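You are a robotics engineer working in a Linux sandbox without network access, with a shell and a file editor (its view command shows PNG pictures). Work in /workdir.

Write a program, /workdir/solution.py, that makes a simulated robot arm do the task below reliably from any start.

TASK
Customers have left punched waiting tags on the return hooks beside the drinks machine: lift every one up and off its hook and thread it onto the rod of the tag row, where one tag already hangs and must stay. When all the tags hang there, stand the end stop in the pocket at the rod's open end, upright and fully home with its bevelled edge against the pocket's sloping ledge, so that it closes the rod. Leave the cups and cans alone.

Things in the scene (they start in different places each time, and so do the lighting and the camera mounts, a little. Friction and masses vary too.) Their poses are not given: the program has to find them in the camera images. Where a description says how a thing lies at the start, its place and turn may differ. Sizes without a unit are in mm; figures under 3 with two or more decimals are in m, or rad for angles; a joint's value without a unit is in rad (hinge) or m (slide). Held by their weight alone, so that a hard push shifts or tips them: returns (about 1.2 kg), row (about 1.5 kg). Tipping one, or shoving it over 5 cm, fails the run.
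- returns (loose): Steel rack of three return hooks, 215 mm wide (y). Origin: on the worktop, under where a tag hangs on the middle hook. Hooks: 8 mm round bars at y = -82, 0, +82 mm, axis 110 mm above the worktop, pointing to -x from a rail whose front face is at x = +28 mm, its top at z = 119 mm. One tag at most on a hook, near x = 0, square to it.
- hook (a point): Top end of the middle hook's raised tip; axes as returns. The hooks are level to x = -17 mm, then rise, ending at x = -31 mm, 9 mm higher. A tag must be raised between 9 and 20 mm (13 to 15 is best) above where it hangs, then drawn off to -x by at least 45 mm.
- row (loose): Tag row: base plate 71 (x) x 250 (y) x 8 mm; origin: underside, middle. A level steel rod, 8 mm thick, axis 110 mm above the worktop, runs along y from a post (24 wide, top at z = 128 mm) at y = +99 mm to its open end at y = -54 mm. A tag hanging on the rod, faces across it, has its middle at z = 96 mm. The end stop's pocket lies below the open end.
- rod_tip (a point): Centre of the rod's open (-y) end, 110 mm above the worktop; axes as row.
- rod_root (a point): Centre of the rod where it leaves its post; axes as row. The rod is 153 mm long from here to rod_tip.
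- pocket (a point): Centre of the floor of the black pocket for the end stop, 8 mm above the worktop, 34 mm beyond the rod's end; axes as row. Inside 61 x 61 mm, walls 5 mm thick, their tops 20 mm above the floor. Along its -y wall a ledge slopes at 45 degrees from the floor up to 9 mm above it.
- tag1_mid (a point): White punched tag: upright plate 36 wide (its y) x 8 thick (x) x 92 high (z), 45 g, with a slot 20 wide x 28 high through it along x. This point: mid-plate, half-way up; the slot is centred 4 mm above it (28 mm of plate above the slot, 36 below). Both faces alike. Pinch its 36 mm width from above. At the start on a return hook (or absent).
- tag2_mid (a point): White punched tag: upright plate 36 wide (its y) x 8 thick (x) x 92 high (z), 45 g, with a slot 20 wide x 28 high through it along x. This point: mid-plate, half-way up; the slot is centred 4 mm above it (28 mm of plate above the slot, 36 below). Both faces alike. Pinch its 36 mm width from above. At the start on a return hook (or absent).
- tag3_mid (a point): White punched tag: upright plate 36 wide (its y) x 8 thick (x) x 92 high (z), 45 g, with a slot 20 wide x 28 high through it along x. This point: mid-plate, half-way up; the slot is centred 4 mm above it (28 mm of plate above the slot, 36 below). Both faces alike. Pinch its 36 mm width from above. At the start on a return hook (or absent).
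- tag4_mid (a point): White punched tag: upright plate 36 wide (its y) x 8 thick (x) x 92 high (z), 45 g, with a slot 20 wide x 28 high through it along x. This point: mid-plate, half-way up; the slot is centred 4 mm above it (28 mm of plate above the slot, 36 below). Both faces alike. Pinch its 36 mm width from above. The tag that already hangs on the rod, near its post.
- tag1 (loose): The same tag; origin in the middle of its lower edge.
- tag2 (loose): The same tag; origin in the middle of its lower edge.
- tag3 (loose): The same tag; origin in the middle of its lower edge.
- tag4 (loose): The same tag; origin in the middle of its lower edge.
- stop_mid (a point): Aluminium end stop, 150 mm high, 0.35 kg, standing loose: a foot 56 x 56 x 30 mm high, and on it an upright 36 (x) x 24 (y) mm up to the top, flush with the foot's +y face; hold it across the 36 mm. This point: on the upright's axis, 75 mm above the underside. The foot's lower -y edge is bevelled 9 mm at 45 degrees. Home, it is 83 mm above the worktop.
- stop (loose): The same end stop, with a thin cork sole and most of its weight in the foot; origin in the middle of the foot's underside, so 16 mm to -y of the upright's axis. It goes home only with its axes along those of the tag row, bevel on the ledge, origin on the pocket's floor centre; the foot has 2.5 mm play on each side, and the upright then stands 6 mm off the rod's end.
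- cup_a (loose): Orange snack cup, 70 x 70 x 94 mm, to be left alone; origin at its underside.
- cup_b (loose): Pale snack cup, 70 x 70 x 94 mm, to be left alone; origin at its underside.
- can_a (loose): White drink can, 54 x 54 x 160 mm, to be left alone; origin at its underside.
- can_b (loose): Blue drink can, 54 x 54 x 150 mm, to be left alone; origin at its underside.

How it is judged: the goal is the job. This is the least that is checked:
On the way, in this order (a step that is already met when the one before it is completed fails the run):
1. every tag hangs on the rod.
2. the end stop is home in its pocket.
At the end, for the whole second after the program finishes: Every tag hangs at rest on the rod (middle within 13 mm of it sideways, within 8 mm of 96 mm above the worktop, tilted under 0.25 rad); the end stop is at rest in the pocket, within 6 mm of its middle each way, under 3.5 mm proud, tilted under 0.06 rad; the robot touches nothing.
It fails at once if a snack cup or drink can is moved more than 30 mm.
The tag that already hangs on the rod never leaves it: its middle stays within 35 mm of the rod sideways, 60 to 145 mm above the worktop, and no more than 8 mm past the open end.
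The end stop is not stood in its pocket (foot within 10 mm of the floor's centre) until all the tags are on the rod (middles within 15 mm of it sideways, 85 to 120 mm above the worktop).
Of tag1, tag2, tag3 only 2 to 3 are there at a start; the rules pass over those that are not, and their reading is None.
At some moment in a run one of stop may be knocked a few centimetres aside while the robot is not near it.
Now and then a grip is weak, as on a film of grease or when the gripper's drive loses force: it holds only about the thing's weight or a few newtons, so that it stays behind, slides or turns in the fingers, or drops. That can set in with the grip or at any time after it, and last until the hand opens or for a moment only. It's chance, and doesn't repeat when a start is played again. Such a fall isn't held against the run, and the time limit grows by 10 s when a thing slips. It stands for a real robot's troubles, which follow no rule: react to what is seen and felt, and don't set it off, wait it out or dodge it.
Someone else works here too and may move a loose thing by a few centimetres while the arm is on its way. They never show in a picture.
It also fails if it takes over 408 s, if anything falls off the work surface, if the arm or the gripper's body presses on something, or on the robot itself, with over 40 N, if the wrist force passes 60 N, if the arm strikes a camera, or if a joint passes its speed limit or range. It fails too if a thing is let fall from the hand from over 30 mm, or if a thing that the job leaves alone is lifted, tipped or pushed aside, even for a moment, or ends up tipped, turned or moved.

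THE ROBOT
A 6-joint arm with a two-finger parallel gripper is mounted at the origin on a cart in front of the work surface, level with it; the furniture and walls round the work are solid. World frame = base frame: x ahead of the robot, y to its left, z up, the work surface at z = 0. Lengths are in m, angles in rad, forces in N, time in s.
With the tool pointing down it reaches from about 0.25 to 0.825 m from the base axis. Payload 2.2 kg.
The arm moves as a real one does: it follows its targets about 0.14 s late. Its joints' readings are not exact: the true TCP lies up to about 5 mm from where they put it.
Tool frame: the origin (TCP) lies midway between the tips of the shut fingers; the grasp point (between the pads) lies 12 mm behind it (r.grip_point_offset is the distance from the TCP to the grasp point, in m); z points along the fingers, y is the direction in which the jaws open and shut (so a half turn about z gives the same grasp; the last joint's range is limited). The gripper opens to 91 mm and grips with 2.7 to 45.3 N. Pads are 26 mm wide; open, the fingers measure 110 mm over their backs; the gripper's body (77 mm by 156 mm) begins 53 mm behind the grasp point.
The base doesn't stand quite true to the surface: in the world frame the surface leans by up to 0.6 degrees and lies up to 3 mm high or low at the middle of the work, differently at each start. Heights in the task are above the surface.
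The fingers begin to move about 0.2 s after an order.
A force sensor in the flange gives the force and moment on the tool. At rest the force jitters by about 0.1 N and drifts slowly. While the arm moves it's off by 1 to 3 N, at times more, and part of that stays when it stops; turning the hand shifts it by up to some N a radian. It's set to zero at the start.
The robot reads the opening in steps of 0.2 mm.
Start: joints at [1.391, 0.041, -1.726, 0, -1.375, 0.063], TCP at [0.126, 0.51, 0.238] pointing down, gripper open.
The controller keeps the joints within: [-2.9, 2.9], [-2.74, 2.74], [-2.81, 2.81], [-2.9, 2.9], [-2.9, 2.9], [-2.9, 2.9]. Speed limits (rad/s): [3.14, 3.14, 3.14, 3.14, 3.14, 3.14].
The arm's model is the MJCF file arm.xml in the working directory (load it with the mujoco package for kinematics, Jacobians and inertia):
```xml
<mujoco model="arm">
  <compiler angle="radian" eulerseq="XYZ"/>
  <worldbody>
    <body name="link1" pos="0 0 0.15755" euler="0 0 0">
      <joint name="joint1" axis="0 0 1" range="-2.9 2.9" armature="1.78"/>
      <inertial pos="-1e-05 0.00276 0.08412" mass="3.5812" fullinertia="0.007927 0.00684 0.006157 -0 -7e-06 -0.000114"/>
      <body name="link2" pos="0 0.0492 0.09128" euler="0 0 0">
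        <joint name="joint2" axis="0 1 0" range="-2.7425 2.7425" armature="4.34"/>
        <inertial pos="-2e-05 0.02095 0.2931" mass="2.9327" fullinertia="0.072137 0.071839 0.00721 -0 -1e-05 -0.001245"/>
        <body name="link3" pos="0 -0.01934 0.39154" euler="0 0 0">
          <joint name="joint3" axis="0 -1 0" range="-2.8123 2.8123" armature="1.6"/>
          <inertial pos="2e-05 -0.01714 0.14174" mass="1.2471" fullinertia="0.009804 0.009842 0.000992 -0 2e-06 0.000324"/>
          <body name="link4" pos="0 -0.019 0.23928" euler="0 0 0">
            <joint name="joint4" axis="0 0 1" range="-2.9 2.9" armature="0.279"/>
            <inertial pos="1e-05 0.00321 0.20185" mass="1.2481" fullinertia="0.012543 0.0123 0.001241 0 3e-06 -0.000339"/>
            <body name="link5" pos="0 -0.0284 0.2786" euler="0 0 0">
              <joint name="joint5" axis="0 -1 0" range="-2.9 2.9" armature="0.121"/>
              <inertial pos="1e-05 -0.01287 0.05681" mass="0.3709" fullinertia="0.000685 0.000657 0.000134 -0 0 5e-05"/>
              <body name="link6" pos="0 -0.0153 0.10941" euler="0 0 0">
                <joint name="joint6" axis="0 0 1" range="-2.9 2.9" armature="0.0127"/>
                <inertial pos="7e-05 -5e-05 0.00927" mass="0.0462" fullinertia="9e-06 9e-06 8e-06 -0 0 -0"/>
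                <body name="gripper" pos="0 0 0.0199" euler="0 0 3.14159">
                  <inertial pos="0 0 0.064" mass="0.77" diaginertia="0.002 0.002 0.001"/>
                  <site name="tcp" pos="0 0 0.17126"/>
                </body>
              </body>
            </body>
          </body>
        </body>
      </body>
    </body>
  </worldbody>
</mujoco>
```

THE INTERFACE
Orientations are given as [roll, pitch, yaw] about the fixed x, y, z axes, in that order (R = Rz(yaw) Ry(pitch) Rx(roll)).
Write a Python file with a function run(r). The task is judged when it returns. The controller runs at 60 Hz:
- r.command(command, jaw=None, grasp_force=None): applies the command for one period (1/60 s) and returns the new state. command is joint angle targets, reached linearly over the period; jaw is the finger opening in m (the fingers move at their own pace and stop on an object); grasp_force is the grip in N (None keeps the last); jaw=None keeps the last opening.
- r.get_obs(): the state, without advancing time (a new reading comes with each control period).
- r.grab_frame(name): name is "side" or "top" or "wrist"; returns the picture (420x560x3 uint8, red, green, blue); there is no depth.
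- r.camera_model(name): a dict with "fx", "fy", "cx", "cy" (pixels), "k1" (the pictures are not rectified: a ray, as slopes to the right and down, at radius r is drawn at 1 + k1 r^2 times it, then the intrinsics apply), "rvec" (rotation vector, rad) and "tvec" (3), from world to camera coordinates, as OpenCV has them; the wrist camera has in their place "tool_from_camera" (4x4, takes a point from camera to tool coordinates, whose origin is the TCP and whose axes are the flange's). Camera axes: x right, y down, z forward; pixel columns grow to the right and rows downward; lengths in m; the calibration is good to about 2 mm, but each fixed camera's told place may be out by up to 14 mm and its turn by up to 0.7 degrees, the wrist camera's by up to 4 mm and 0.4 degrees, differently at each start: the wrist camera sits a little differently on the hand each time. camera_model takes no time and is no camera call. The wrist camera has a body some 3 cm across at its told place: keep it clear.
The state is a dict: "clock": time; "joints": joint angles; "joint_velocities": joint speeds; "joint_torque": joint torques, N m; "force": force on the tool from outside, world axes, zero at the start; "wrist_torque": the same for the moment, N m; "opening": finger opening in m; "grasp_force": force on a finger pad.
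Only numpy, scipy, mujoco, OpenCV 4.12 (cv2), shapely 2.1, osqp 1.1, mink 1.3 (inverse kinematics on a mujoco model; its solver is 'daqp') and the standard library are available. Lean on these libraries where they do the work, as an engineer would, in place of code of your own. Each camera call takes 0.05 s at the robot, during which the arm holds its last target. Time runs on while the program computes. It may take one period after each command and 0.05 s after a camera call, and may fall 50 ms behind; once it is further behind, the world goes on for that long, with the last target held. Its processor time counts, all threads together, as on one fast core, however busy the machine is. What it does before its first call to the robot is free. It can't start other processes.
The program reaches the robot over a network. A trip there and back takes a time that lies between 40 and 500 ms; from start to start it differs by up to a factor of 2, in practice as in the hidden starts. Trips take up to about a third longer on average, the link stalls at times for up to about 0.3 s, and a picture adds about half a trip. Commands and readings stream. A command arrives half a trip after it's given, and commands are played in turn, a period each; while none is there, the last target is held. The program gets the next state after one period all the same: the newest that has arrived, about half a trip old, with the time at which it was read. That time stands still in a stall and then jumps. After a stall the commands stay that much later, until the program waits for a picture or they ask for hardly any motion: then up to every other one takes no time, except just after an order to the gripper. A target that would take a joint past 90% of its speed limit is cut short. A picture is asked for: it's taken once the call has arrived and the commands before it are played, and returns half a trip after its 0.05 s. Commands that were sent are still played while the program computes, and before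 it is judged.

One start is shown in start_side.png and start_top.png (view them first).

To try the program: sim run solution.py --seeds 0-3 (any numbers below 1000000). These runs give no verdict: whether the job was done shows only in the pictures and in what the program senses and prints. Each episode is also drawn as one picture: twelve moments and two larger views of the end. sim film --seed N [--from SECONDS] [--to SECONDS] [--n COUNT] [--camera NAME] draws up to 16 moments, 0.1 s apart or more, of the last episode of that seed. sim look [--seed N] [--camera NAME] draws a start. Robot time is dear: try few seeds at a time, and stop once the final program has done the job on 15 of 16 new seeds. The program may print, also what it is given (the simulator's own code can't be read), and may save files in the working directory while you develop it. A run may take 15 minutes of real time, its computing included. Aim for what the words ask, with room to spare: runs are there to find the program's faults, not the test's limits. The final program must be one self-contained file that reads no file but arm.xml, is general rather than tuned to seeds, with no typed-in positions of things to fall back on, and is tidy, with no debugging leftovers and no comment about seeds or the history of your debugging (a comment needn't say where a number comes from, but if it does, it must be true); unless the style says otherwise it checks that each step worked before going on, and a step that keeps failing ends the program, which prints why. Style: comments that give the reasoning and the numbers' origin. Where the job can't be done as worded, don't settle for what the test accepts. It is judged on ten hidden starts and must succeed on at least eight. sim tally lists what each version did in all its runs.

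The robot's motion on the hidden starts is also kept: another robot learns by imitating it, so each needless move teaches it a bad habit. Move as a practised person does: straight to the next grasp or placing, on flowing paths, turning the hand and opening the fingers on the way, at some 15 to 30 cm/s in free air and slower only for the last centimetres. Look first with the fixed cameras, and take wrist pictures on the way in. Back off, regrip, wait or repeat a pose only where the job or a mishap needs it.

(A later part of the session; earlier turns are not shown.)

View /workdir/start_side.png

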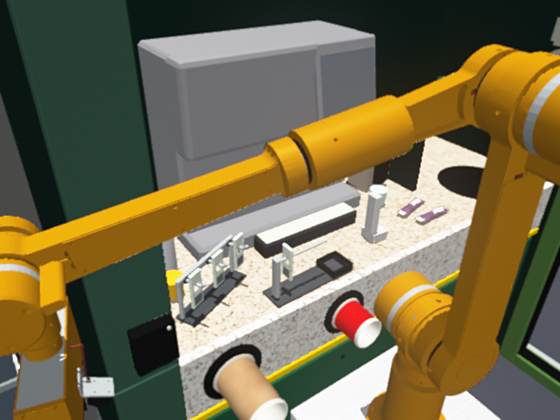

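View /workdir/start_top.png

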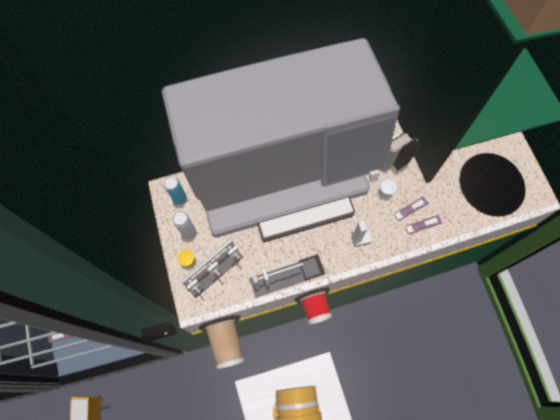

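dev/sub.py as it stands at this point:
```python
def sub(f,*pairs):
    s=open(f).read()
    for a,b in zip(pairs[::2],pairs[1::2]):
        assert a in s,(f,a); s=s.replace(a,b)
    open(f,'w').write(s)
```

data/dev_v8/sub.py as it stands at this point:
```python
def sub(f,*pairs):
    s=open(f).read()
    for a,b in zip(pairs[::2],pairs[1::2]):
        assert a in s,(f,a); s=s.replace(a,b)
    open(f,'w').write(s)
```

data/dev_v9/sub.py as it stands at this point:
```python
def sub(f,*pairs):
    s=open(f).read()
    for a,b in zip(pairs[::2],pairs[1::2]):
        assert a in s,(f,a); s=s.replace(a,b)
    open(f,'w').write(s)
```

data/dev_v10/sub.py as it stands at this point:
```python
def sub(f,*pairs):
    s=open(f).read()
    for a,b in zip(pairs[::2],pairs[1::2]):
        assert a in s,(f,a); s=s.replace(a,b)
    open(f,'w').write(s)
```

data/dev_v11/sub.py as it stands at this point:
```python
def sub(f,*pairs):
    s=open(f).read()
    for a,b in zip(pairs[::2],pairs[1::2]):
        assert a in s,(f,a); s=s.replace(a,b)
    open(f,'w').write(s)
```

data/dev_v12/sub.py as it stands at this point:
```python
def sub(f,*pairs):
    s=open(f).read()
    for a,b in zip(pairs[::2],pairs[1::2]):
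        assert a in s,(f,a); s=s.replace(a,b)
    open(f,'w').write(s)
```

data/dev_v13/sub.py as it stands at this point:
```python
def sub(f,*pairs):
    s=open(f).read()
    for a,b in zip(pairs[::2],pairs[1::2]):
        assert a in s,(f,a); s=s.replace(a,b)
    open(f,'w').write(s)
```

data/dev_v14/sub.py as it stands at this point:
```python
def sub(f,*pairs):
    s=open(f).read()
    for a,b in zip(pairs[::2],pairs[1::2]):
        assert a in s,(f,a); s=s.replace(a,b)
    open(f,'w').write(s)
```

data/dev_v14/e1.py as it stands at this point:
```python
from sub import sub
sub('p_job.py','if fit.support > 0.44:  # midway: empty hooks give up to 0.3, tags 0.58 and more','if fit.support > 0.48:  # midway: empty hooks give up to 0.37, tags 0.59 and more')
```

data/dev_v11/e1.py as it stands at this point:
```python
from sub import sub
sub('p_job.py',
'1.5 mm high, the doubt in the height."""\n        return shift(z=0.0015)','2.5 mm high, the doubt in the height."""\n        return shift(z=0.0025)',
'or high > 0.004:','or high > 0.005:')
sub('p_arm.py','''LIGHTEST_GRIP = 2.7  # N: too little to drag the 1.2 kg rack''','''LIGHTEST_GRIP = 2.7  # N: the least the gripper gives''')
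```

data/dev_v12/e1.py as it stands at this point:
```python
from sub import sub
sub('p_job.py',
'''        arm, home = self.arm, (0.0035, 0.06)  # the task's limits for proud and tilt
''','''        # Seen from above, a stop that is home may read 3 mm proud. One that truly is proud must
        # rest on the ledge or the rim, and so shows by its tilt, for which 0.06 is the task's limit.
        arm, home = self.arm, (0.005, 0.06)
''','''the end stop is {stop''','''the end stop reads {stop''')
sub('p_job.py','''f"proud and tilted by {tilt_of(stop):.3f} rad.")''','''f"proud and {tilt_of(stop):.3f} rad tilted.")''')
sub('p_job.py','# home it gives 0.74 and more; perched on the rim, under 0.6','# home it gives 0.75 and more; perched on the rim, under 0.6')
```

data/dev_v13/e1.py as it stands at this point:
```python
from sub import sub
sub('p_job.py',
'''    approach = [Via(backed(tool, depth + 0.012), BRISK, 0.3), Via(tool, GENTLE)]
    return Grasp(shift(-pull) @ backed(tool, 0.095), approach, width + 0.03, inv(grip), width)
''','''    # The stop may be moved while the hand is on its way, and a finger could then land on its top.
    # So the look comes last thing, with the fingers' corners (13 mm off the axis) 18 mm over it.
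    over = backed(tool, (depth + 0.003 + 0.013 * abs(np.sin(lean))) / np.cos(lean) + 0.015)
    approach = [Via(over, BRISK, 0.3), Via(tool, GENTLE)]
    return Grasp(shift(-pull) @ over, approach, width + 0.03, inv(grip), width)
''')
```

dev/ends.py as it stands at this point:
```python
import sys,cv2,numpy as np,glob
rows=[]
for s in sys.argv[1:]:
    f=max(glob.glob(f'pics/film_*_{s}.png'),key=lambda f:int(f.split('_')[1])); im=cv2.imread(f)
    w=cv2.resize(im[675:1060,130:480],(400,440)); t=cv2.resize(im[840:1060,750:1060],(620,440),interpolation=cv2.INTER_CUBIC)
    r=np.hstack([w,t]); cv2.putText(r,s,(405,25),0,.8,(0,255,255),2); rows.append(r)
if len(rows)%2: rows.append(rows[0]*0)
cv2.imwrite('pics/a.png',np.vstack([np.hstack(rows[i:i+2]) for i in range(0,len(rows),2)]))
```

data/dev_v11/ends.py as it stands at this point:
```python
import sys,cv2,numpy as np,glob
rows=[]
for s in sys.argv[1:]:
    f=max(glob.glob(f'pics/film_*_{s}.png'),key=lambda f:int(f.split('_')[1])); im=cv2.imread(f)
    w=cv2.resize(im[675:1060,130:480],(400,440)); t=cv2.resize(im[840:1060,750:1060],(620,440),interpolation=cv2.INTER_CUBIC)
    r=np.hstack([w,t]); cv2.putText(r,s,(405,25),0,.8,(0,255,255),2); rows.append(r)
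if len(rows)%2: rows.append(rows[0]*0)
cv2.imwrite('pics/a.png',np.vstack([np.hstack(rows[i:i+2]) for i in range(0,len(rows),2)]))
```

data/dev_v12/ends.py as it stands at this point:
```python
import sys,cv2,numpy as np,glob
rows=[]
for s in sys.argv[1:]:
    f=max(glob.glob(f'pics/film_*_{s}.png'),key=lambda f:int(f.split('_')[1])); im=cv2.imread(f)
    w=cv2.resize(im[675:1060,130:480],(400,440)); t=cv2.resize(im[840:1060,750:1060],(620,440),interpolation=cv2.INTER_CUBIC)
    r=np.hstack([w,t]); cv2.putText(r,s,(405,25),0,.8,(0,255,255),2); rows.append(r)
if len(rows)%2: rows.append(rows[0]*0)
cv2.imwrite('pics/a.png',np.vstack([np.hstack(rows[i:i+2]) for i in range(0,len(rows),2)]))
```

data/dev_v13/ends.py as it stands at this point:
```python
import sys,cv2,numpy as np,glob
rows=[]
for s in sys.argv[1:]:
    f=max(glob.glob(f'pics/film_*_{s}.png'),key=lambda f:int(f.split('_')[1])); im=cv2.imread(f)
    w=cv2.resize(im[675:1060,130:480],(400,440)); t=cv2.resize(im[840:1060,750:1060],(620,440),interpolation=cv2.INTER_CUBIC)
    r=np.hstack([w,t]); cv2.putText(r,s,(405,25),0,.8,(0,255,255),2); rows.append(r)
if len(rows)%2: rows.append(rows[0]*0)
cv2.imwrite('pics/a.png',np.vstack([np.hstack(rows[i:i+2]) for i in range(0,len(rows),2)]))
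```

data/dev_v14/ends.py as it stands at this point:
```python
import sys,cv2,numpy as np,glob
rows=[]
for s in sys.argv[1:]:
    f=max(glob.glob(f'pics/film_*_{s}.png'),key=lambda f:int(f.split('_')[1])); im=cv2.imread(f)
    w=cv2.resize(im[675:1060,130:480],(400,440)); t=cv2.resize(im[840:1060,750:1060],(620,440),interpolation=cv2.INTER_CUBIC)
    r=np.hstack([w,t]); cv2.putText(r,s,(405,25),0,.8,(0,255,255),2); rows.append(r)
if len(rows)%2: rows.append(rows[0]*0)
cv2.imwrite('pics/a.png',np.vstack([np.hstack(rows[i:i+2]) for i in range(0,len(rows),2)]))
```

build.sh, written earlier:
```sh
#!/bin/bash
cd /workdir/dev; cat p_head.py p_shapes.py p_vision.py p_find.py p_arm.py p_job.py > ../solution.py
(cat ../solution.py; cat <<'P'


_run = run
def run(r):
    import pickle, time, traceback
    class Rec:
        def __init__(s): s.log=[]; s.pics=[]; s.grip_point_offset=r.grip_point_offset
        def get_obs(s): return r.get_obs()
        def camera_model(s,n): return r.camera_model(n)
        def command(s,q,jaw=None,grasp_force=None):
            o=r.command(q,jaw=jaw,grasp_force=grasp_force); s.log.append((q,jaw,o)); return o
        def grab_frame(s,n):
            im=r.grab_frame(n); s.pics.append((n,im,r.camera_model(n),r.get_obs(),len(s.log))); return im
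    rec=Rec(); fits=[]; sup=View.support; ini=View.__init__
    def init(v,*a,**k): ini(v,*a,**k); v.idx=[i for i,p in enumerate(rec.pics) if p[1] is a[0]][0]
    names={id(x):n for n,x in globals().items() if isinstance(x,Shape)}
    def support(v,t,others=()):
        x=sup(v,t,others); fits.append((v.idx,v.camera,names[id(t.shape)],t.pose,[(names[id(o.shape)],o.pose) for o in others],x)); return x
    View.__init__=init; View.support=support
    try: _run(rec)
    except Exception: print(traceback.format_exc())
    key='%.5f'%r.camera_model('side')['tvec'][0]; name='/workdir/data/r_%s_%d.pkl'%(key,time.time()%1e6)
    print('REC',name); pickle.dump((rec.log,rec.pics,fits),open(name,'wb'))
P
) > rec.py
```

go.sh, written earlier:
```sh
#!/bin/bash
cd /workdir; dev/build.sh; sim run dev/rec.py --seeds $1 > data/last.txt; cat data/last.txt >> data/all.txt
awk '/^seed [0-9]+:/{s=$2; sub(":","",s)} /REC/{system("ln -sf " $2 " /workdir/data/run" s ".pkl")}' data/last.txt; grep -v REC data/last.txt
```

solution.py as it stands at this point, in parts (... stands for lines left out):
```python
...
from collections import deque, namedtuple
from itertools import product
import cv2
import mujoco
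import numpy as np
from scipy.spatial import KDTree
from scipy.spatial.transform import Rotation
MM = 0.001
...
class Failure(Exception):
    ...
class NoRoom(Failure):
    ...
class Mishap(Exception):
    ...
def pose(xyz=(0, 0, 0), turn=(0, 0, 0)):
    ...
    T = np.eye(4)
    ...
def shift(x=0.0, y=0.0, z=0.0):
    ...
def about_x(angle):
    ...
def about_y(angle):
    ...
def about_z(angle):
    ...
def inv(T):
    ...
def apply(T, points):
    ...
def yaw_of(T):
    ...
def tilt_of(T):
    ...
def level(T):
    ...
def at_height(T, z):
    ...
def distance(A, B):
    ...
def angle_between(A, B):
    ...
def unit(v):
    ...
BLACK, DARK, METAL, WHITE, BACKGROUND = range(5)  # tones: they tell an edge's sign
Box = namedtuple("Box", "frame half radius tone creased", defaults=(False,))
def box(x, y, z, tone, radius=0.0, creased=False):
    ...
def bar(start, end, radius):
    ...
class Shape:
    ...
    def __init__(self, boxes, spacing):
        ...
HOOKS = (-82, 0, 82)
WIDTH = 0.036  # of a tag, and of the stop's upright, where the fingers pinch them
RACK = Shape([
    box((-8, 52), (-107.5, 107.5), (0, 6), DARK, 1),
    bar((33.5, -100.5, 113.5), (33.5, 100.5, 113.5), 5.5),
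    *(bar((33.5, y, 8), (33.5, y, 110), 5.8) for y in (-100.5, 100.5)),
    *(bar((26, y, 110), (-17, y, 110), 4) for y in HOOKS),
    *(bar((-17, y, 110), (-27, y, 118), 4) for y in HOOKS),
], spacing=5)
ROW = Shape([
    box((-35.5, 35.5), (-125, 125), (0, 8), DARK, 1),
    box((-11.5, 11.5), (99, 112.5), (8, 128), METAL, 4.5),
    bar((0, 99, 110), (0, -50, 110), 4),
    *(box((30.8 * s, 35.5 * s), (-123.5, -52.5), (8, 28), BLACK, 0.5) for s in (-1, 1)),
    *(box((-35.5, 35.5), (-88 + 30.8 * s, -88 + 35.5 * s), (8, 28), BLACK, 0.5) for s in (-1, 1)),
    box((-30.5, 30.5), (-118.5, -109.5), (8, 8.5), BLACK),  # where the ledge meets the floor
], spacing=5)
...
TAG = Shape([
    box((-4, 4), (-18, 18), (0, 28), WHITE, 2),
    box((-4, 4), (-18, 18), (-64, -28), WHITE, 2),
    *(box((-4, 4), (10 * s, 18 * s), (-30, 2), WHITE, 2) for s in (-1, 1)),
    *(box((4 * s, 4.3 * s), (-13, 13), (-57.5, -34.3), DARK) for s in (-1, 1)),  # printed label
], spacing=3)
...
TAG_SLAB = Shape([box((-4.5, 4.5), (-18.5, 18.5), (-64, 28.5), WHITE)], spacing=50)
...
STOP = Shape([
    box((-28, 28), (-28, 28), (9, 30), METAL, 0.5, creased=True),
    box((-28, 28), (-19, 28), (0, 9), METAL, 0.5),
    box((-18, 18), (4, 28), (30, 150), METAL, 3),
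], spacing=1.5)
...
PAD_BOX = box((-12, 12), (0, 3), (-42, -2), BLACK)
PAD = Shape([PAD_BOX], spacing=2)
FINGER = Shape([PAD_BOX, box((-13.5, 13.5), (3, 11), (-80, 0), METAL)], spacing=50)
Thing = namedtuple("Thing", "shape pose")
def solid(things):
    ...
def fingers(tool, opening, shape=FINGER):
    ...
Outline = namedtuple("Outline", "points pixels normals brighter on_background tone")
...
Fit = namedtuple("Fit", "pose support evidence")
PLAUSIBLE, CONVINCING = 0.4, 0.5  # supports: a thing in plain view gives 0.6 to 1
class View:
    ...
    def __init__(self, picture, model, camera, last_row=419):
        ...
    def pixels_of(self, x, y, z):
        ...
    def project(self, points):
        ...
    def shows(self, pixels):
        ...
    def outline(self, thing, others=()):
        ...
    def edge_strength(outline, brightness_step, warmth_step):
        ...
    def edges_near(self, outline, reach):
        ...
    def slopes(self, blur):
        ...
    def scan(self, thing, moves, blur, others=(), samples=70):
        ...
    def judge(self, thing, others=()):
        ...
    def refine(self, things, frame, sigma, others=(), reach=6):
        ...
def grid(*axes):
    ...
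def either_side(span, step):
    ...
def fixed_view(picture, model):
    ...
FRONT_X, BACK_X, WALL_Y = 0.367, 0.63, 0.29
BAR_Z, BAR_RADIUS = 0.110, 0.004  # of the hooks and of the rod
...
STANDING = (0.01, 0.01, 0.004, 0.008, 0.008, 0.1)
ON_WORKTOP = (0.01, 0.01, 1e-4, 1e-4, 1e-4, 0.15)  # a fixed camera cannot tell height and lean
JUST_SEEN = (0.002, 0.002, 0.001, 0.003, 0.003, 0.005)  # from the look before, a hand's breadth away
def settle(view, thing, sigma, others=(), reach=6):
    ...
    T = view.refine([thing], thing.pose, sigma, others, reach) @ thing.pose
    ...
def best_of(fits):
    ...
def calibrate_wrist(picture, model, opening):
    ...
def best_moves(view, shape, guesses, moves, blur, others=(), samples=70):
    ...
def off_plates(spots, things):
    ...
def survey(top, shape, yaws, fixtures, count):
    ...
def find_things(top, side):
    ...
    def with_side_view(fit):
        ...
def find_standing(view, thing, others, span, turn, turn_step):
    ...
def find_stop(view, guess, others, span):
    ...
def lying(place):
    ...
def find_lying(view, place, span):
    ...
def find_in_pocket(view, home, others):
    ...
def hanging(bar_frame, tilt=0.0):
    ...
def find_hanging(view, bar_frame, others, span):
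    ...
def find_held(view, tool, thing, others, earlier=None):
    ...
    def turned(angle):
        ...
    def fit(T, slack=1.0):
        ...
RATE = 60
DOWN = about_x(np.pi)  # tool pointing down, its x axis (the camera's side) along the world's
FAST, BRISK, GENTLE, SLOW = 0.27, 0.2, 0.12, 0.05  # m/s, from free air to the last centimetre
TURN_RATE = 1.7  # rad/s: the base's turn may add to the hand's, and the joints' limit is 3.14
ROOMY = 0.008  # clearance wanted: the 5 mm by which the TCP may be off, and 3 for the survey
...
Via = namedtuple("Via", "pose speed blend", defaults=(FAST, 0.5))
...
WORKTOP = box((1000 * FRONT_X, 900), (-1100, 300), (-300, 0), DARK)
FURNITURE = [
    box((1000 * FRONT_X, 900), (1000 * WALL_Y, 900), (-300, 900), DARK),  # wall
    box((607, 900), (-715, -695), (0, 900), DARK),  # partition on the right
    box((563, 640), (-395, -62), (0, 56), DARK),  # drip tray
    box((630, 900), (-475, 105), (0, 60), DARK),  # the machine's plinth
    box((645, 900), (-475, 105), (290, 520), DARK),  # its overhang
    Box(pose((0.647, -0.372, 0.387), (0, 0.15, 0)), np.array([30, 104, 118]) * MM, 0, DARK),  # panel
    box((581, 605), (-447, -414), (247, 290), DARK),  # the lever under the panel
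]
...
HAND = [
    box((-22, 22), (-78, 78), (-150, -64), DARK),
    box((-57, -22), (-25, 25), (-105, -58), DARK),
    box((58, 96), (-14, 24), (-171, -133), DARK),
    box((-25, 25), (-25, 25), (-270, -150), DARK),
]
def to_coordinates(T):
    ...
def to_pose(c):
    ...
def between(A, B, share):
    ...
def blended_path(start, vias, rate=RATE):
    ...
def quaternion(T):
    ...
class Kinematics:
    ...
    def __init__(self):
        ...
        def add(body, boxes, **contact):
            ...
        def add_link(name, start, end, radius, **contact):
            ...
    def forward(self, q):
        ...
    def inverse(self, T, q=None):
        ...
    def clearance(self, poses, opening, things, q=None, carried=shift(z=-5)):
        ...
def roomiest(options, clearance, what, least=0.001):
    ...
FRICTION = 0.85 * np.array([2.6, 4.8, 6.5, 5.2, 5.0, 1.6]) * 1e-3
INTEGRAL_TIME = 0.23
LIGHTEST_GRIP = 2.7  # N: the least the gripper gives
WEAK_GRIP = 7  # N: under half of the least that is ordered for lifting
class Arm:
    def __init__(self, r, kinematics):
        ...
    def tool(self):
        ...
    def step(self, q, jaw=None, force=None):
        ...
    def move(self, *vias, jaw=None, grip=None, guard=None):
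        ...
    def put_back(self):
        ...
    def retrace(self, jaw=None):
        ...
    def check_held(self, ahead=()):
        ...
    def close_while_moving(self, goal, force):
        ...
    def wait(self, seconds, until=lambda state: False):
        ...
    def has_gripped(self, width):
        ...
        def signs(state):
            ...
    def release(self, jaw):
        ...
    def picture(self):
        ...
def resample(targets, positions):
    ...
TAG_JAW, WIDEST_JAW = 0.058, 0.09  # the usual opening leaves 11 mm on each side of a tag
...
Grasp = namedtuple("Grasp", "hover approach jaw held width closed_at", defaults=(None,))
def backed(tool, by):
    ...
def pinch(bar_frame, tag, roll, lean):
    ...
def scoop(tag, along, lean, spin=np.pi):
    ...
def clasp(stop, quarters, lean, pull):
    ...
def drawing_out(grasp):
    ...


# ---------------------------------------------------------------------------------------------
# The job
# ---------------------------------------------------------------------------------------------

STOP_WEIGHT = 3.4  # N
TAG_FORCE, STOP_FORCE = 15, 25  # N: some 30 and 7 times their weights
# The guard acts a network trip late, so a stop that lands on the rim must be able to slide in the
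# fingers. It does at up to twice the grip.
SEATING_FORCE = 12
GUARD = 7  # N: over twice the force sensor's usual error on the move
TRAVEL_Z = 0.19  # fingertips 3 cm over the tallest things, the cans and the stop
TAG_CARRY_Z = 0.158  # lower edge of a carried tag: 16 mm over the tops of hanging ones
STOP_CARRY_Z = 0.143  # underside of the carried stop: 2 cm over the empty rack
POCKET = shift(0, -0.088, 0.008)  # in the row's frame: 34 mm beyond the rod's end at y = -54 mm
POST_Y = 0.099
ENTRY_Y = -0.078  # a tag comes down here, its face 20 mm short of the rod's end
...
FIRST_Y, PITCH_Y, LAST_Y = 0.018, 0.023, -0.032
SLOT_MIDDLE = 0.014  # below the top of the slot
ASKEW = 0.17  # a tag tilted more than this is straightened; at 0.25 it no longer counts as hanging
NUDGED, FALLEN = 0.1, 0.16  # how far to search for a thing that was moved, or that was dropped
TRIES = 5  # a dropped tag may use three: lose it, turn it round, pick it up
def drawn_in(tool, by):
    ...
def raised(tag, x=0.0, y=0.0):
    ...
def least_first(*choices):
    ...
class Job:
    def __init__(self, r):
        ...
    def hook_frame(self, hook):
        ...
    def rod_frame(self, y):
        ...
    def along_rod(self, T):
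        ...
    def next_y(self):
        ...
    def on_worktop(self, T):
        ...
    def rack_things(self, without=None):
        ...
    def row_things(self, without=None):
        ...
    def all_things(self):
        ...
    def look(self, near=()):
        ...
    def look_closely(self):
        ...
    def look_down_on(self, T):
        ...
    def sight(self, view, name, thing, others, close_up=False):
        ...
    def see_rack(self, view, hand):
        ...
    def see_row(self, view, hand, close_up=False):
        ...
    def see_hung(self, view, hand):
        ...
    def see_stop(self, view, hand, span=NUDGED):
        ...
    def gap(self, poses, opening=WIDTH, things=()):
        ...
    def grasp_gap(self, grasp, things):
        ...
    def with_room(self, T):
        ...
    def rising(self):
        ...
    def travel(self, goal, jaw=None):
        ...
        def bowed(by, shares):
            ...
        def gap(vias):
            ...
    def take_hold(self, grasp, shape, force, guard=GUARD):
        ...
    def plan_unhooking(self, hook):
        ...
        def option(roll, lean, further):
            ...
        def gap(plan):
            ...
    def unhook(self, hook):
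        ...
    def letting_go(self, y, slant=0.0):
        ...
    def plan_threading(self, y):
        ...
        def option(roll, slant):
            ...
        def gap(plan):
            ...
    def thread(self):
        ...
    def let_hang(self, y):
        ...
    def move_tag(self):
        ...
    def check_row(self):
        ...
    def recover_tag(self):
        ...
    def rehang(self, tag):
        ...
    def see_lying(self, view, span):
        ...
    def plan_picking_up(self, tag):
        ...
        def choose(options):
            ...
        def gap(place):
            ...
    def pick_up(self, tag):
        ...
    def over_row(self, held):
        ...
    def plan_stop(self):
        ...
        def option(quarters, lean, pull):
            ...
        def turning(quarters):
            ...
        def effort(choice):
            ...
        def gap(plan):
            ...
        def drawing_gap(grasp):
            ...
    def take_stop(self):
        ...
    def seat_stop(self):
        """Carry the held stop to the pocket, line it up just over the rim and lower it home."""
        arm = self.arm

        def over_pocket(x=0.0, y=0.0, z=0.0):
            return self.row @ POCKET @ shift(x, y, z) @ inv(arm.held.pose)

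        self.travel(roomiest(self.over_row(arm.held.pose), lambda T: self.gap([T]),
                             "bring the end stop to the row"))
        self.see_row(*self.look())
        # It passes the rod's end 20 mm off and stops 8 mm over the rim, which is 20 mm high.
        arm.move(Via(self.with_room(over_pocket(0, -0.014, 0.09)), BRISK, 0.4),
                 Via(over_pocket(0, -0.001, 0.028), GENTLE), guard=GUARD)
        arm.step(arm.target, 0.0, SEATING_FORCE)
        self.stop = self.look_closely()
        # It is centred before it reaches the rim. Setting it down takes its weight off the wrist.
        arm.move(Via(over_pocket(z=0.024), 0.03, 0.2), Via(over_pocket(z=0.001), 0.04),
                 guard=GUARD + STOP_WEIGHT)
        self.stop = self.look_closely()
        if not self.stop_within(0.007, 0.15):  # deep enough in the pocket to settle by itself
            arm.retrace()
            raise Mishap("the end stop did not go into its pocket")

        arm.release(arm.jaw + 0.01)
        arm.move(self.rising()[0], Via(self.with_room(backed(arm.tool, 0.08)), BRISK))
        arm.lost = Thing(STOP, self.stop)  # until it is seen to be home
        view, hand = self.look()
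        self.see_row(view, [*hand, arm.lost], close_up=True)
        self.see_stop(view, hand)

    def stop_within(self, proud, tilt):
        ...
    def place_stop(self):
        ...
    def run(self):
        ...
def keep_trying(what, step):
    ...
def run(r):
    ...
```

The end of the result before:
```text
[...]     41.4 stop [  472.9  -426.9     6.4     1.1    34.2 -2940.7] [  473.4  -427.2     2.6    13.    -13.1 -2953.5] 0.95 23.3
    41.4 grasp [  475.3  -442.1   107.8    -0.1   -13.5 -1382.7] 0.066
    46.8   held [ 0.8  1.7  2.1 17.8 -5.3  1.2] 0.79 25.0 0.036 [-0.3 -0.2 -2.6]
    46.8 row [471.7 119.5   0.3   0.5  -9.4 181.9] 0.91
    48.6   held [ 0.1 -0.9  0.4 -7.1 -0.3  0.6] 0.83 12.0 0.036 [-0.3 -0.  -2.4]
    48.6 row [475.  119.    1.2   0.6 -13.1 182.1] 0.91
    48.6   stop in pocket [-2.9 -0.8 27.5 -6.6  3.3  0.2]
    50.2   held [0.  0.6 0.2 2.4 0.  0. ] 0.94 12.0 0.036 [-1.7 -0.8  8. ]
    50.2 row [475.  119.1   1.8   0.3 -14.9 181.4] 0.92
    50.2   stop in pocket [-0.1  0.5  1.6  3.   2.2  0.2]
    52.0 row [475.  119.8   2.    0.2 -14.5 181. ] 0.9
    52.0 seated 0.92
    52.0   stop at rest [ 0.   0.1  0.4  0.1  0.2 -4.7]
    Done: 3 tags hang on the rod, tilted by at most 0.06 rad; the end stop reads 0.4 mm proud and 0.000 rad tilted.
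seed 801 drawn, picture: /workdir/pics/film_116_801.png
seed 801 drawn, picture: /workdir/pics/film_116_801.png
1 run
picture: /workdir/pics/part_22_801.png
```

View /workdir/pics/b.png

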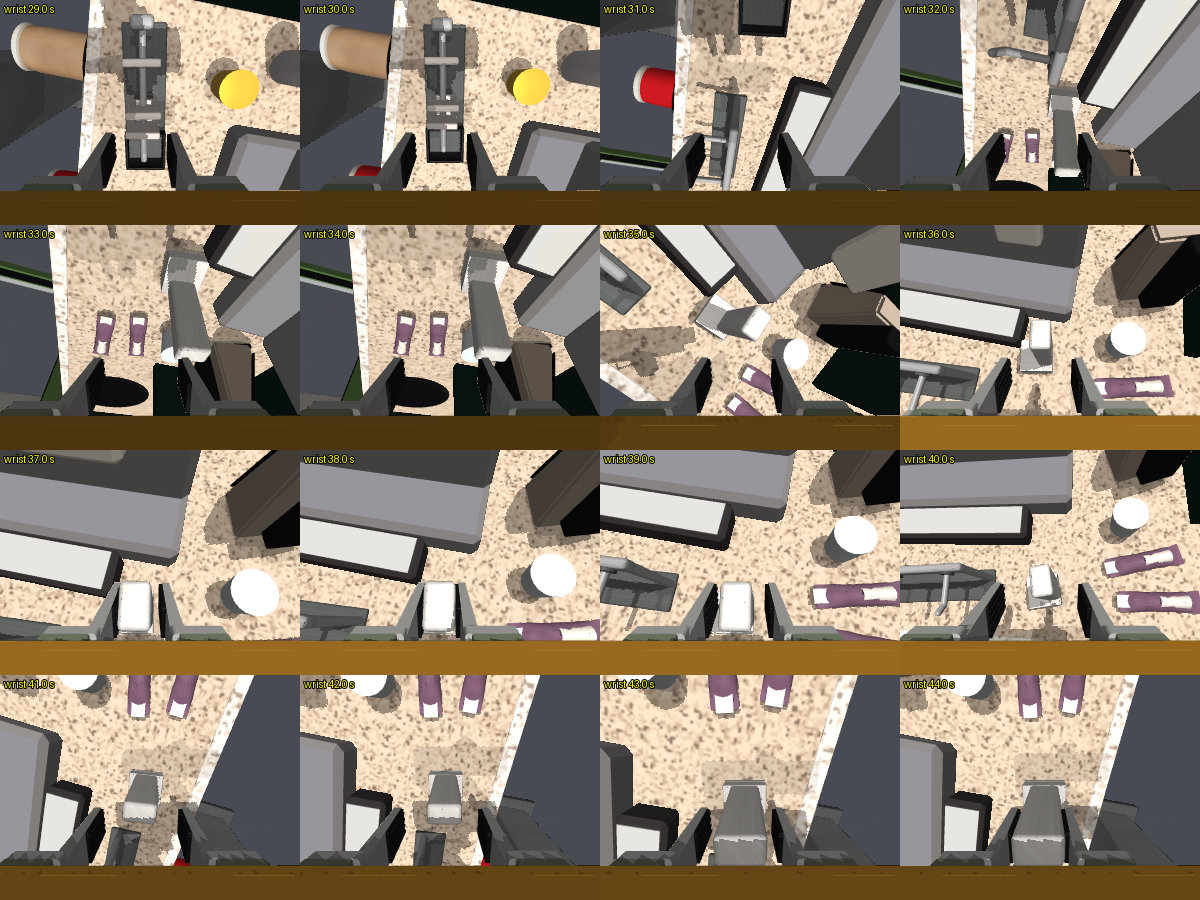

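```bash
cd /workdir/dev && cat > e1.py <<'E'
from sub import sub
sub('p_job.py','Via(over_pocket(z=0.001), 0.04)','Via(over_pocket(z=0.002), 0.04)')
E
python e1.py; cd ..; dev/build.sh; sed -n '/--- The end stop/,$p' solution.py; md5sum solution.py | tee data/final.md5; sim run solution.py --seeds 900-903 2>&1 | tee -a data/final7.txt; python dev/ends.py 900 901 902 903
```

View /workdir/pics/a.png

```text
    # --- The end stop -----------------------------------------------------------------------

    def over_row(self, held):
        """Tool poses for looking at the row with the stop held so, the best first."""
        # With the camera behind it the stop would hide the row, so then the look is from beside it.
        inward = np.sign(FRONT_X + 0.1 - self.row[0, 3])
        behind = inv(held)[1, 0] < -0.5
        offsets = (0.055 * inward, -0.055, -0.08) if behind else (0, -0.02, -0.04, -0.06, -0.09)
        return [self.row @ shift(x, POCKET[1, 3] - 0.03, STOP_CARRY_Z) @ inv(held) for x in offsets]

    def plan_stop(self):
        """A grasp of the stop that also suits the pocket, and the via that lifts it.

        Under the machine's panel the hand must lean away. It can only lean about the axis of its
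        jaws, so it may have to take the upright across the 24 mm rather than the 36. If no grasp
        suits both places there is no via, and the grasp only serves to draw the stop out.
        """
        home, things = self.row @ POCKET, self.rack_things() + self.row_things()

        def option(quarters, lean, pull):
            grasp = clasp(self.stop, quarters, lean, pull / 2)
            tool = grasp.approach[-1].pose
            # It leaves the way it came, and by pull towards the robot.
            up = shift(-pull) @ backed(tool, (STOP_CARRY_Z - self.stop[2, 3]) / -tool[2, 2])
            return grasp, Via(up, BRISK, 0.5)

        def turning(quarters):
            grasp = clasp(self.stop, quarters, 0, 0)
            stages = self.arm.tool, grasp.hover, home @ inv(grasp.held)
            return np.abs(np.diff([to_coordinates(T)[3] for T in stages])).sum()

        def effort(choice):
            """In radians of the hand's turning; the weights only rank what is worse than that."""
            quarters, lean, pull = choice
            narrow = quarters % 2 == 0
            # With the camera on the rod's side the foot is hidden by the tags if the hand leans
            # that way, and more and more by the upright if it leans the other.
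            hidden = (quarters == 1) * (1 if lean > 0 else -lean)
            slope = abs(self.stop[2, int(narrow)])  # of the jaws' axis, if the stop stands tilted
            return turns[quarters] + 10 * abs(lean) + 20 * pull + 20 * (narrow + hidden) + 150 * slope

        def gap(plan):
            grasp, up = plan
            tool, placed = grasp.approach[-1].pose, home @ inv(grasp.held)
            lifting = [between(tool, up.pose, share) for share in np.linspace(0.2, 1, 5)]
            return min(self.grasp_gap(grasp, things),
                       self.kinematics.clearance(lifting, grasp.width, things, carried=grasp.held),
                       max(self.gap([T]) for T in self.over_row(grasp.held)),
                       self.gap([backed(placed, 0.05), placed], grasp.width + 0.01, things))

        def drawing_gap(grasp):
            """The stop itself counts only where it ends up: it may start against the drip tray."""
            way = [via.pose for via in drawing_out(grasp)]
            return min(self.grasp_gap(grasp, things),
                       self.gap([*way, backed(way[-1], 0.05)], grasp.jaw, things),
                       self.kinematics.clearance(way[-1:], grasp.width, things, carried=grasp.held))

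        turns = [turning(quarters) for quarters in range(4)]
        choices = sorted(product(range(4), either_side(0.6, 0.2), (0, 0.04, 0.08)), key=effort)
        plans = (option(*choice) for choice in choices)
        if self.stop[0, 3] < FRONT_X + 0.14:  # drawn out from here it would end too near the edge
            return roomiest(plans, gap, "pick up the end stop")
        try:
            return roomiest(plans, gap, "pick up the end stop", least=ROOMY / 2)
        except NoRoom:
            choices = sorted(product(range(4), either_side(1, 0.2), [0.04]), key=effort)
            grasps = (option(*choice)[0] for choice in choices)
            return roomiest(grasps, drawing_gap, "reach the end stop"), None

    def take_stop(self):
        grasp, up = self.plan_stop()
        self.travel(grasp.hover, grasp.jaw)
        if not self.arm.lost:  # otherwise it has just been looked for, and found
            self.see_stop(*self.look())
            grasp, up = self.plan_stop()
        self.take_hold(grasp, STOP, STOP_FORCE)
        if up is None:
            arm = self.arm
            arm.move(*drawing_out(grasp), guard=GUARD + STOP_WEIGHT)
            self.stop = arm.tool @ grasp.held
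            arm.release(grasp.jaw)
            self.way_out = self.rising()
            raise Mishap("the end stop had to be drawn away from the machine first")
        self.way_out = [up]

    def seat_stop(self):
        """Carry the held stop to the pocket, line it up just over the rim and lower it home."""
        arm = self.arm

        def over_pocket(x=0.0, y=0.0, z=0.0):
            return self.row @ POCKET @ shift(x, y, z) @ inv(arm.held.pose)

        self.travel(roomiest(self.over_row(arm.held.pose), lambda T: self.gap([T]),
                             "bring the end stop to the row"))
        self.see_row(*self.look())
        # It passes the rod's end 20 mm off and stops 8 mm over the rim, which is 20 mm high.
        arm.move(Via(self.with_room(over_pocket(0, -0.014, 0.09)), BRISK, 0.4),
                 Via(over_pocket(0, -0.001, 0.028), GENTLE), guard=GUARD)
        arm.step(arm.target, 0.0, SEATING_FORCE)
        self.stop = self.look_closely()
        # It is centred before it reaches the rim. Setting it down takes its weight off the wrist.
        arm.move(Via(over_pocket(z=0.024), 0.03, 0.2), Via(over_pocket(z=0.002), 0.04),
                 guard=GUARD + STOP_WEIGHT)
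        self.stop = self.look_closely()
        if not self.stop_within(0.007, 0.15):  # deep enough in the pocket to settle by itself
            arm.retrace()
            raise Mishap("the end stop did not go into its pocket")

        arm.release(arm.jaw + 0.01)
        arm.move(self.rising()[0], Via(self.with_room(backed(arm.tool, 0.08)), BRISK))
        arm.lost = Thing(STOP, self.stop)  # until it is seen to be home
        view, hand = self.look()
        self.see_row(view, [*hand, arm.lost], close_up=True)
        self.see_stop(view, hand)

    def stop_within(self, proud, tilt):
        """Whether the stop is in its pocket the right way round, at most so proud and so tilted."""
        T = inv(self.row @ POCKET) @ self.stop
        return (np.abs(T[:2, 3]).max() < 0.006 and abs(yaw_of(T)) < 0.3
                and T[2, 3] < proud and tilt_of(T) < tilt)

    def place_stop(self):
        # Seen from above, a stop that is home may read 3 mm proud. One that truly is proud must
        # rest on the ledge or the rim, and so shows by its tilt, for which 0.06 is the task's limit.
        arm, home = self.arm, (0.005, 0.06)
        if arm.lost:
            T = arm.lost.pose
            self.stop = self.on_worktop(T) @ about_z(yaw_of(T))
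            self.see_stop(*self.look_down_on(T), FALLEN)
            if self.stop_within(*home):
                return
        if not arm.held:
            self.take_stop()
        self.seat_stop()
        if not self.stop_within(*home):
            raise Mishap("the end stop is not fully home")

    # --- The whole --------------------------------------------------------------------------

    def run(self):
        while self.waiting:
            keep_trying("move a tag to the rod", self.move_tag)
        if len(self.hung) < 3:
            raise Failure("found fewer tags on the hooks than the two there must be")
        keep_trying("get the tags to hang straight", self.check_row)
        keep_trying("stand the end stop in its pocket", self.place_stop)
        stop = inv(self.row @ POCKET) @ self.stop
        print(f"Done: {len(self.hung)} tags hang on the rod, tilted by at most "
              f"{max(map(tilt_of, self.hung)):.2f} rad; the end stop reads {stop[2, 3] / MM:.1f} mm "
              f"proud and {tilt_of(stop):.3f} rad tilted.")


def keep_trying(what, step):
    """Repeat a step after each mishap. A step starts from whatever state the last try left."""
    for _ in range(TRIES):
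        try:
            step()
            return
        except Mishap as mishap:
            print(f"While trying to {what}: {mishap}")
    raise Failure(f"could not {what} in {TRIES} tries")


def run(r):
    try:
        Job(r).run()
    except Failure as why:
        print("Stopped:", why)
e2d0b916d7ee6476280bc69c093aa8eb  solution.py
seed 900: ran (41.7 s, 1.12 s of it while the program computed)
  peaks (forces smoothed over 0.04 s; joint_speed as a share of its limit): {'wrist_N': 3.55, 'joint_speed': 0.66}
  printed:
    Done: 3 tags hang on the rod, tilted by at most 0.02 rad; the end stop reads 2.3 mm proud and 0.004 rad tilted.
seed 901: ran (53.13 s, 1.43 s of it while the program computed)
  peaks (forces smoothed over 0.04 s; joint_speed as a share of its limit): {'wrist_N': 24.92, 'joint_speed': 0.59}; upsets: ['stop knocked at 27.5 s']
  printed:
    While trying to stand the end stop in its pocket: the hand met something in its way
    Done: 4 tags hang on the rod, tilted by at most 0.01 rad; the end stop reads -0.2 mm proud and 0.014 rad tilted.
seed 902: ran (37.93 s, 1.11 s of it while the program computed)
  peaks (forces smoothed over 0.04 s; joint_speed as a share of its limit): {'wrist_N': 5.22, 'joint_speed': 0.5}; upsets: ['stop was moved 22 mm at 6.8 s']
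  printed:
    Done: 3 tags hang on the rod, tilted by at most 0.05 rad; the end stop reads 0.3 mm proud and 0.005 rad tilted.
seed 903: ran (49.32 s, 1.32 s of it while the program computed)
  peaks (forces smoothed over 0.04 s; joint_speed as a share of its limit): {'wrist_N': 5.58, 'joint_speed': 0.7}; upsets: ['stop knocked at 31.7 s']
  printed:
    Done: 4 tags hang on the rod, tilted by at most 0.05 rad; the end stop reads 0.0 mm proud and 0.013 rad tilted.
seed 900 drawn, picture: /workdir/pics/film_120_900.png
seed 901 drawn, picture: /workdir/pics/film_120_901.png
seed 902 drawn, picture: /workdir/pics/film_120_902.png
seed 903 drawn, picture: /workdir/pics/film_120_903.png
4 run
```

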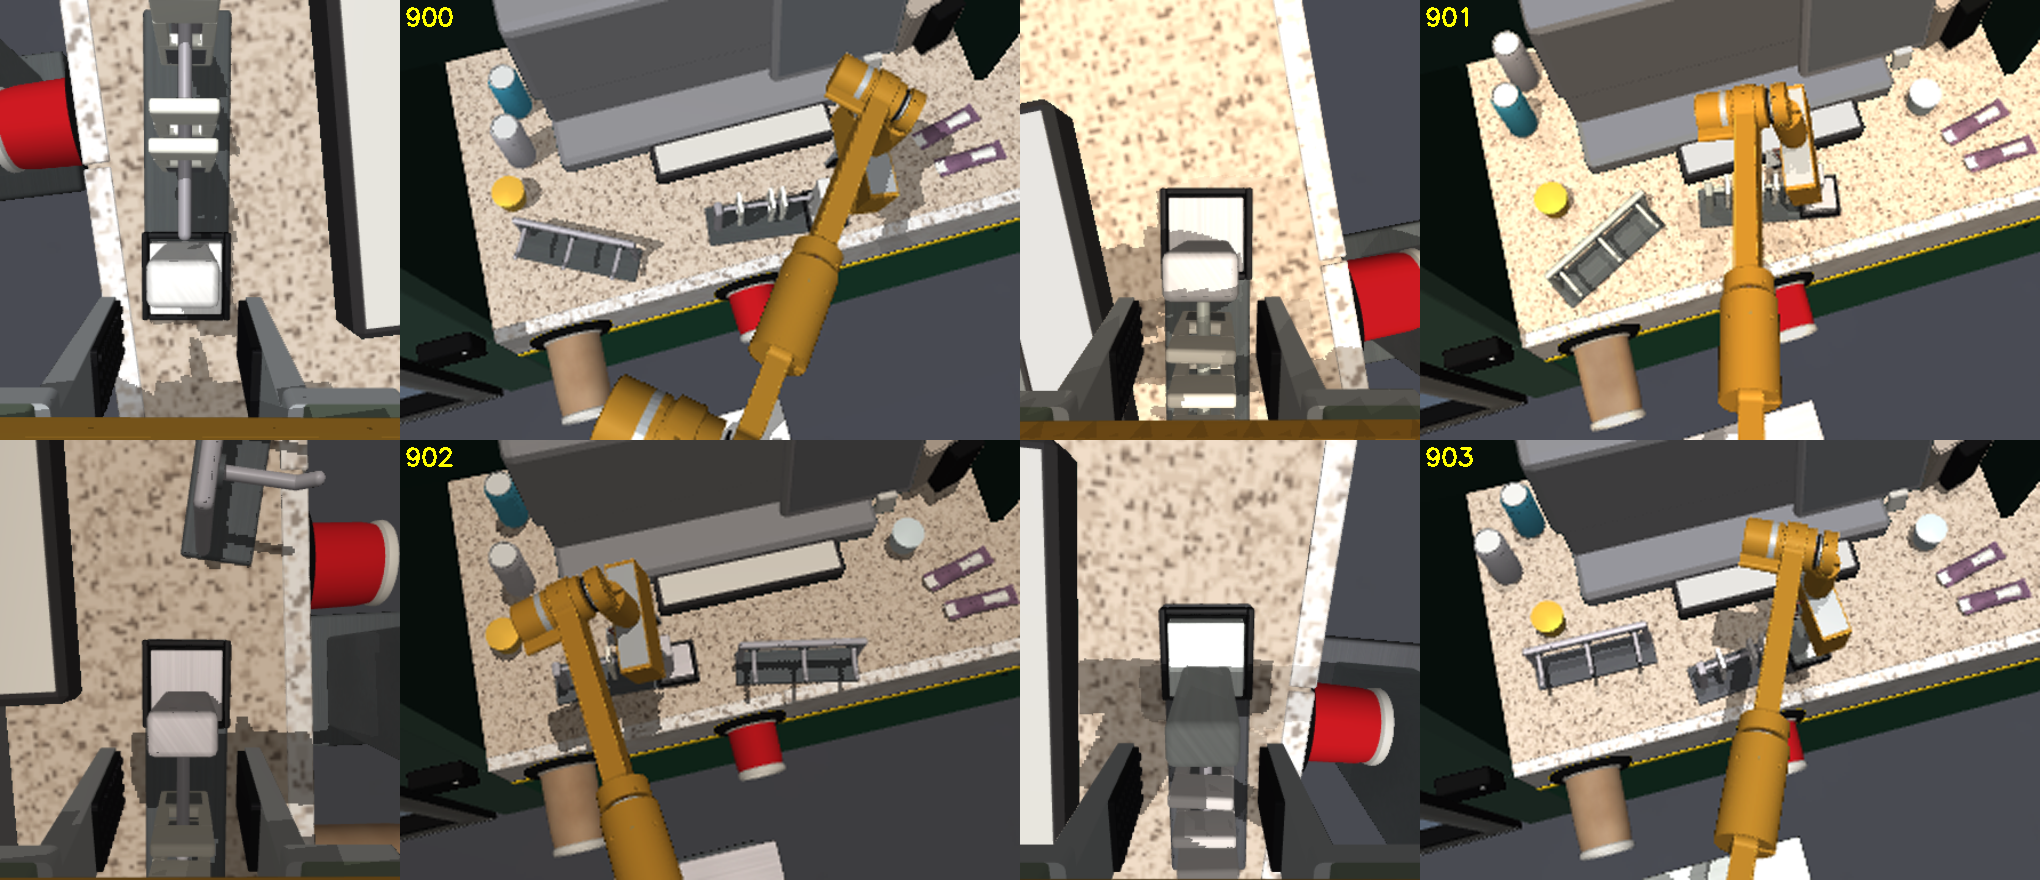

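```bash
cd /workdir && md5sum -c data/final.md5; sim film --seed 901 --from 38 --to 47 --n 16 --camera wrist; cp $(ls -t pics/part_*_901.png | head -1) pics/b.png
```

View /workdir/pics/b.png

```text
solution.py: OK
picture: /workdir/pics/part_23_901.png
```

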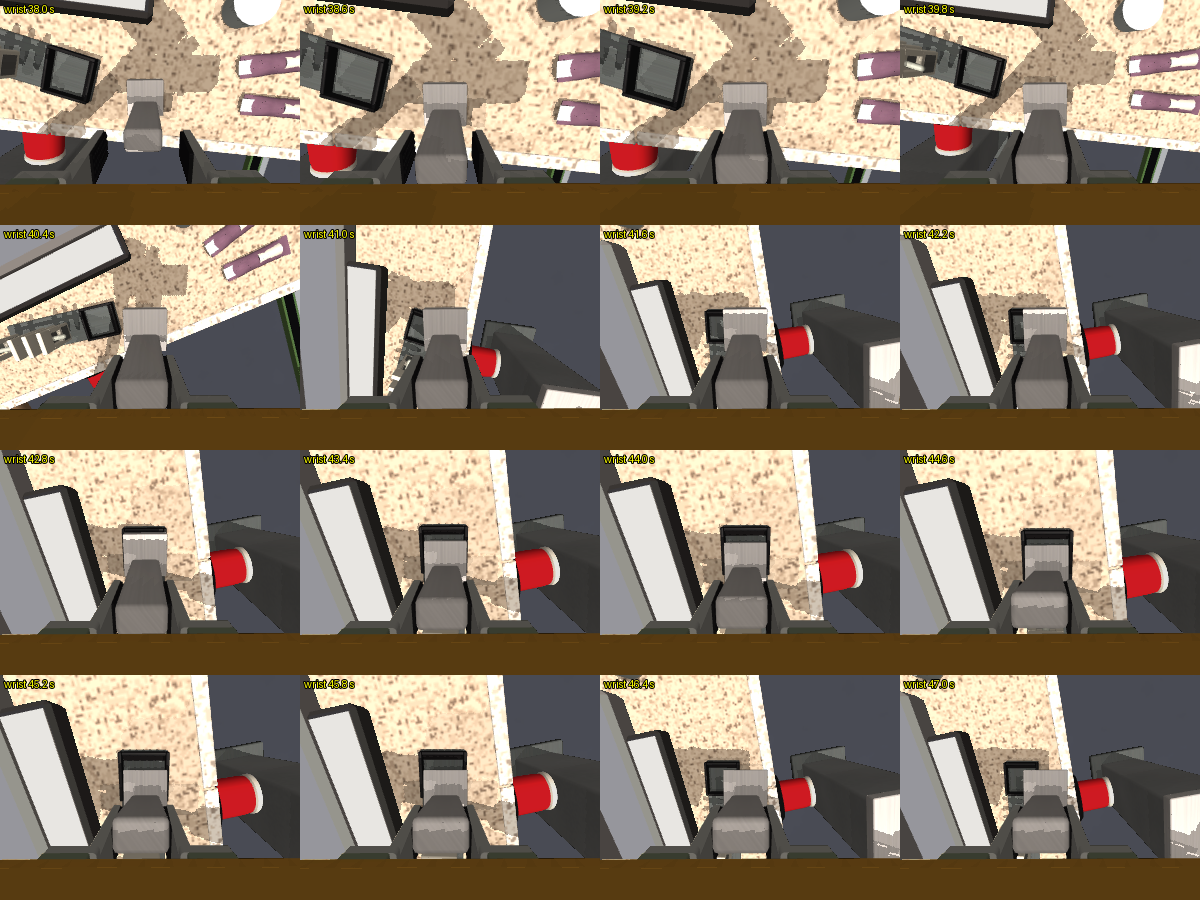

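```bash
cd /workdir/dev && cp -r /workdir/dev /workdir/data/dev_v15 && cat > e1.py <<'E'
from sub import sub
sub('p_job.py',
'''TAG_FORCE, STOP_FORCE = 15, 25  # N: some 30 and 7 times their weights
# The guard acts a network trip late, so a stop that lands on the rim must be able to slide in the
# fingers. It does at up to twice the grip.
SEATING_FORCE = 12
''','''# Grips in N, some 30 and 5 times the weights. They are no firmer because the guard acts a network
# trip late: a thing that lands on something must slide in the fingers, at about twice the grip.
TAG_FORCE, STOP_FORCE = 15, 18
''',
'''        arm.step(arm.target, 0.0, SEATING_FORCE)
''','')
E
python e1.py; cd ..; dev/build.sh; grep -n "SEATING" solution.py; awk 'length>104' solution.py; dev/go.sh 901,508 | grep -v "hung\|hook" | awk '/^seed/||/peaks/||/While/{print;p=0} / stop \[/{p=1} p'
```

```text
seed 901: ran (47.93 s, 1.43 s of it while the program computed)
  peaks (forces smoothed over 0.04 s; joint_speed as a share of its limit): {'wrist_N': 3.92, 'joint_speed': 0.59}; upsets: ['stop knocked at 27.5 s']
    36.9 stop [ 495.2 -378.6    3.4   -0.     0.  1706.2] [ 456.5 -398.    -0.2  -13.2   -7.7 1693.6] 0.92 31.3
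    36.9 grasp [ 439.2 -399.7  104.6   -3.4  -13.1  122.9] 0.066
    41.5   held [ 0.2 -0.1  1.9  4.2 -1.7  2.2] 0.87 18.0 0.036 [-3.2 -0.6 -2. ]
    41.5 row [ 491.1 -189.8   -1.8    2.9   -2.9 -186.1] 0.9
    43.3   held [ 0.  -0.5  0.2 -4.3 -0.1  0.5] 0.94 18.0 0.036 [-3.6  0.4 -2.3]
    43.3 row [ 494.2 -190.8   -0.7    2.    -2.9 -182.3] 0.81
    43.3   stop in pocket [-3.5 -1.2 27.2 -3.4 -0.2 -3.4]
    44.8   held [-0.1 -0.2  0.4 -1.4  0.5 -0.6] 0.95 18.0 0.036 [-4.1  0.8  1.7]
    44.8 row [ 493.8 -190.6   -0.2    1.4   -2.9 -181.7] 0.94
    44.8   stop in pocket [ 0.5 -0.2  2.3 -0.4 -0.1 -1.6]
    46.5 row [ 492.8 -190.8    0.1    1.4   -2.8 -180.2] 0.83
    46.5 seated 0.86
    46.5   stop at rest [  0.4   0.4   0.7 -13.4   5.4  -1.7]
    Done: 4 tags hang on the rod, tilted by at most 0.01 rad; the end stop reads 0.7 mm proud and 0.014 rad tilted.
seed 508: ran (44.72 s, 1.28 s of it while the program computed)
  peaks (forces smoothed over 0.04 s; joint_speed as a share of its limit): {'wrist_N': 37.47, 'joint_speed': 0.51}; upsets: ['stop was moved 34 mm at 26.7 s']
    27.6 stop [ 444.4 -368.7    1.    -0.     0.  1515.9] [ 409.8 -364.    -1.8    0.2   11.8 1498.5] 0.9 30.0
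    27.6 grasp [ 394.7 -362.1  103.3   -7.4    7.7  -72.2] 0.066
    32.7   held [ -0.4  16.2  -1.8 133.8   3.3   3.4] 0.88 18.0 0.036 [-0.2  1.1 -4.6]
    32.7 row [514.3 151.4  -0.5   5.  -17.3 -26. ] 0.82
    34.6   held [-0.   1.4 -0.5 13.7  0.2  0.4] 0.78 18.0 0.036 [-0.4  1.6 -3.4]
    34.6 row [514.8 148.8  -0.5   5.1 -17.2 -25.7] 0.78
    34.6   stop in pocket [-0.5  3.  27.7 13.6 -0.1 -0.1]
    While trying to stand the end stop in its pocket: the hand met something in its way
seed 508 drawn, picture: /workdir/pics/film_122_508.png
seed 901 drawn, picture: /workdir/pics/film_122_901.png
```

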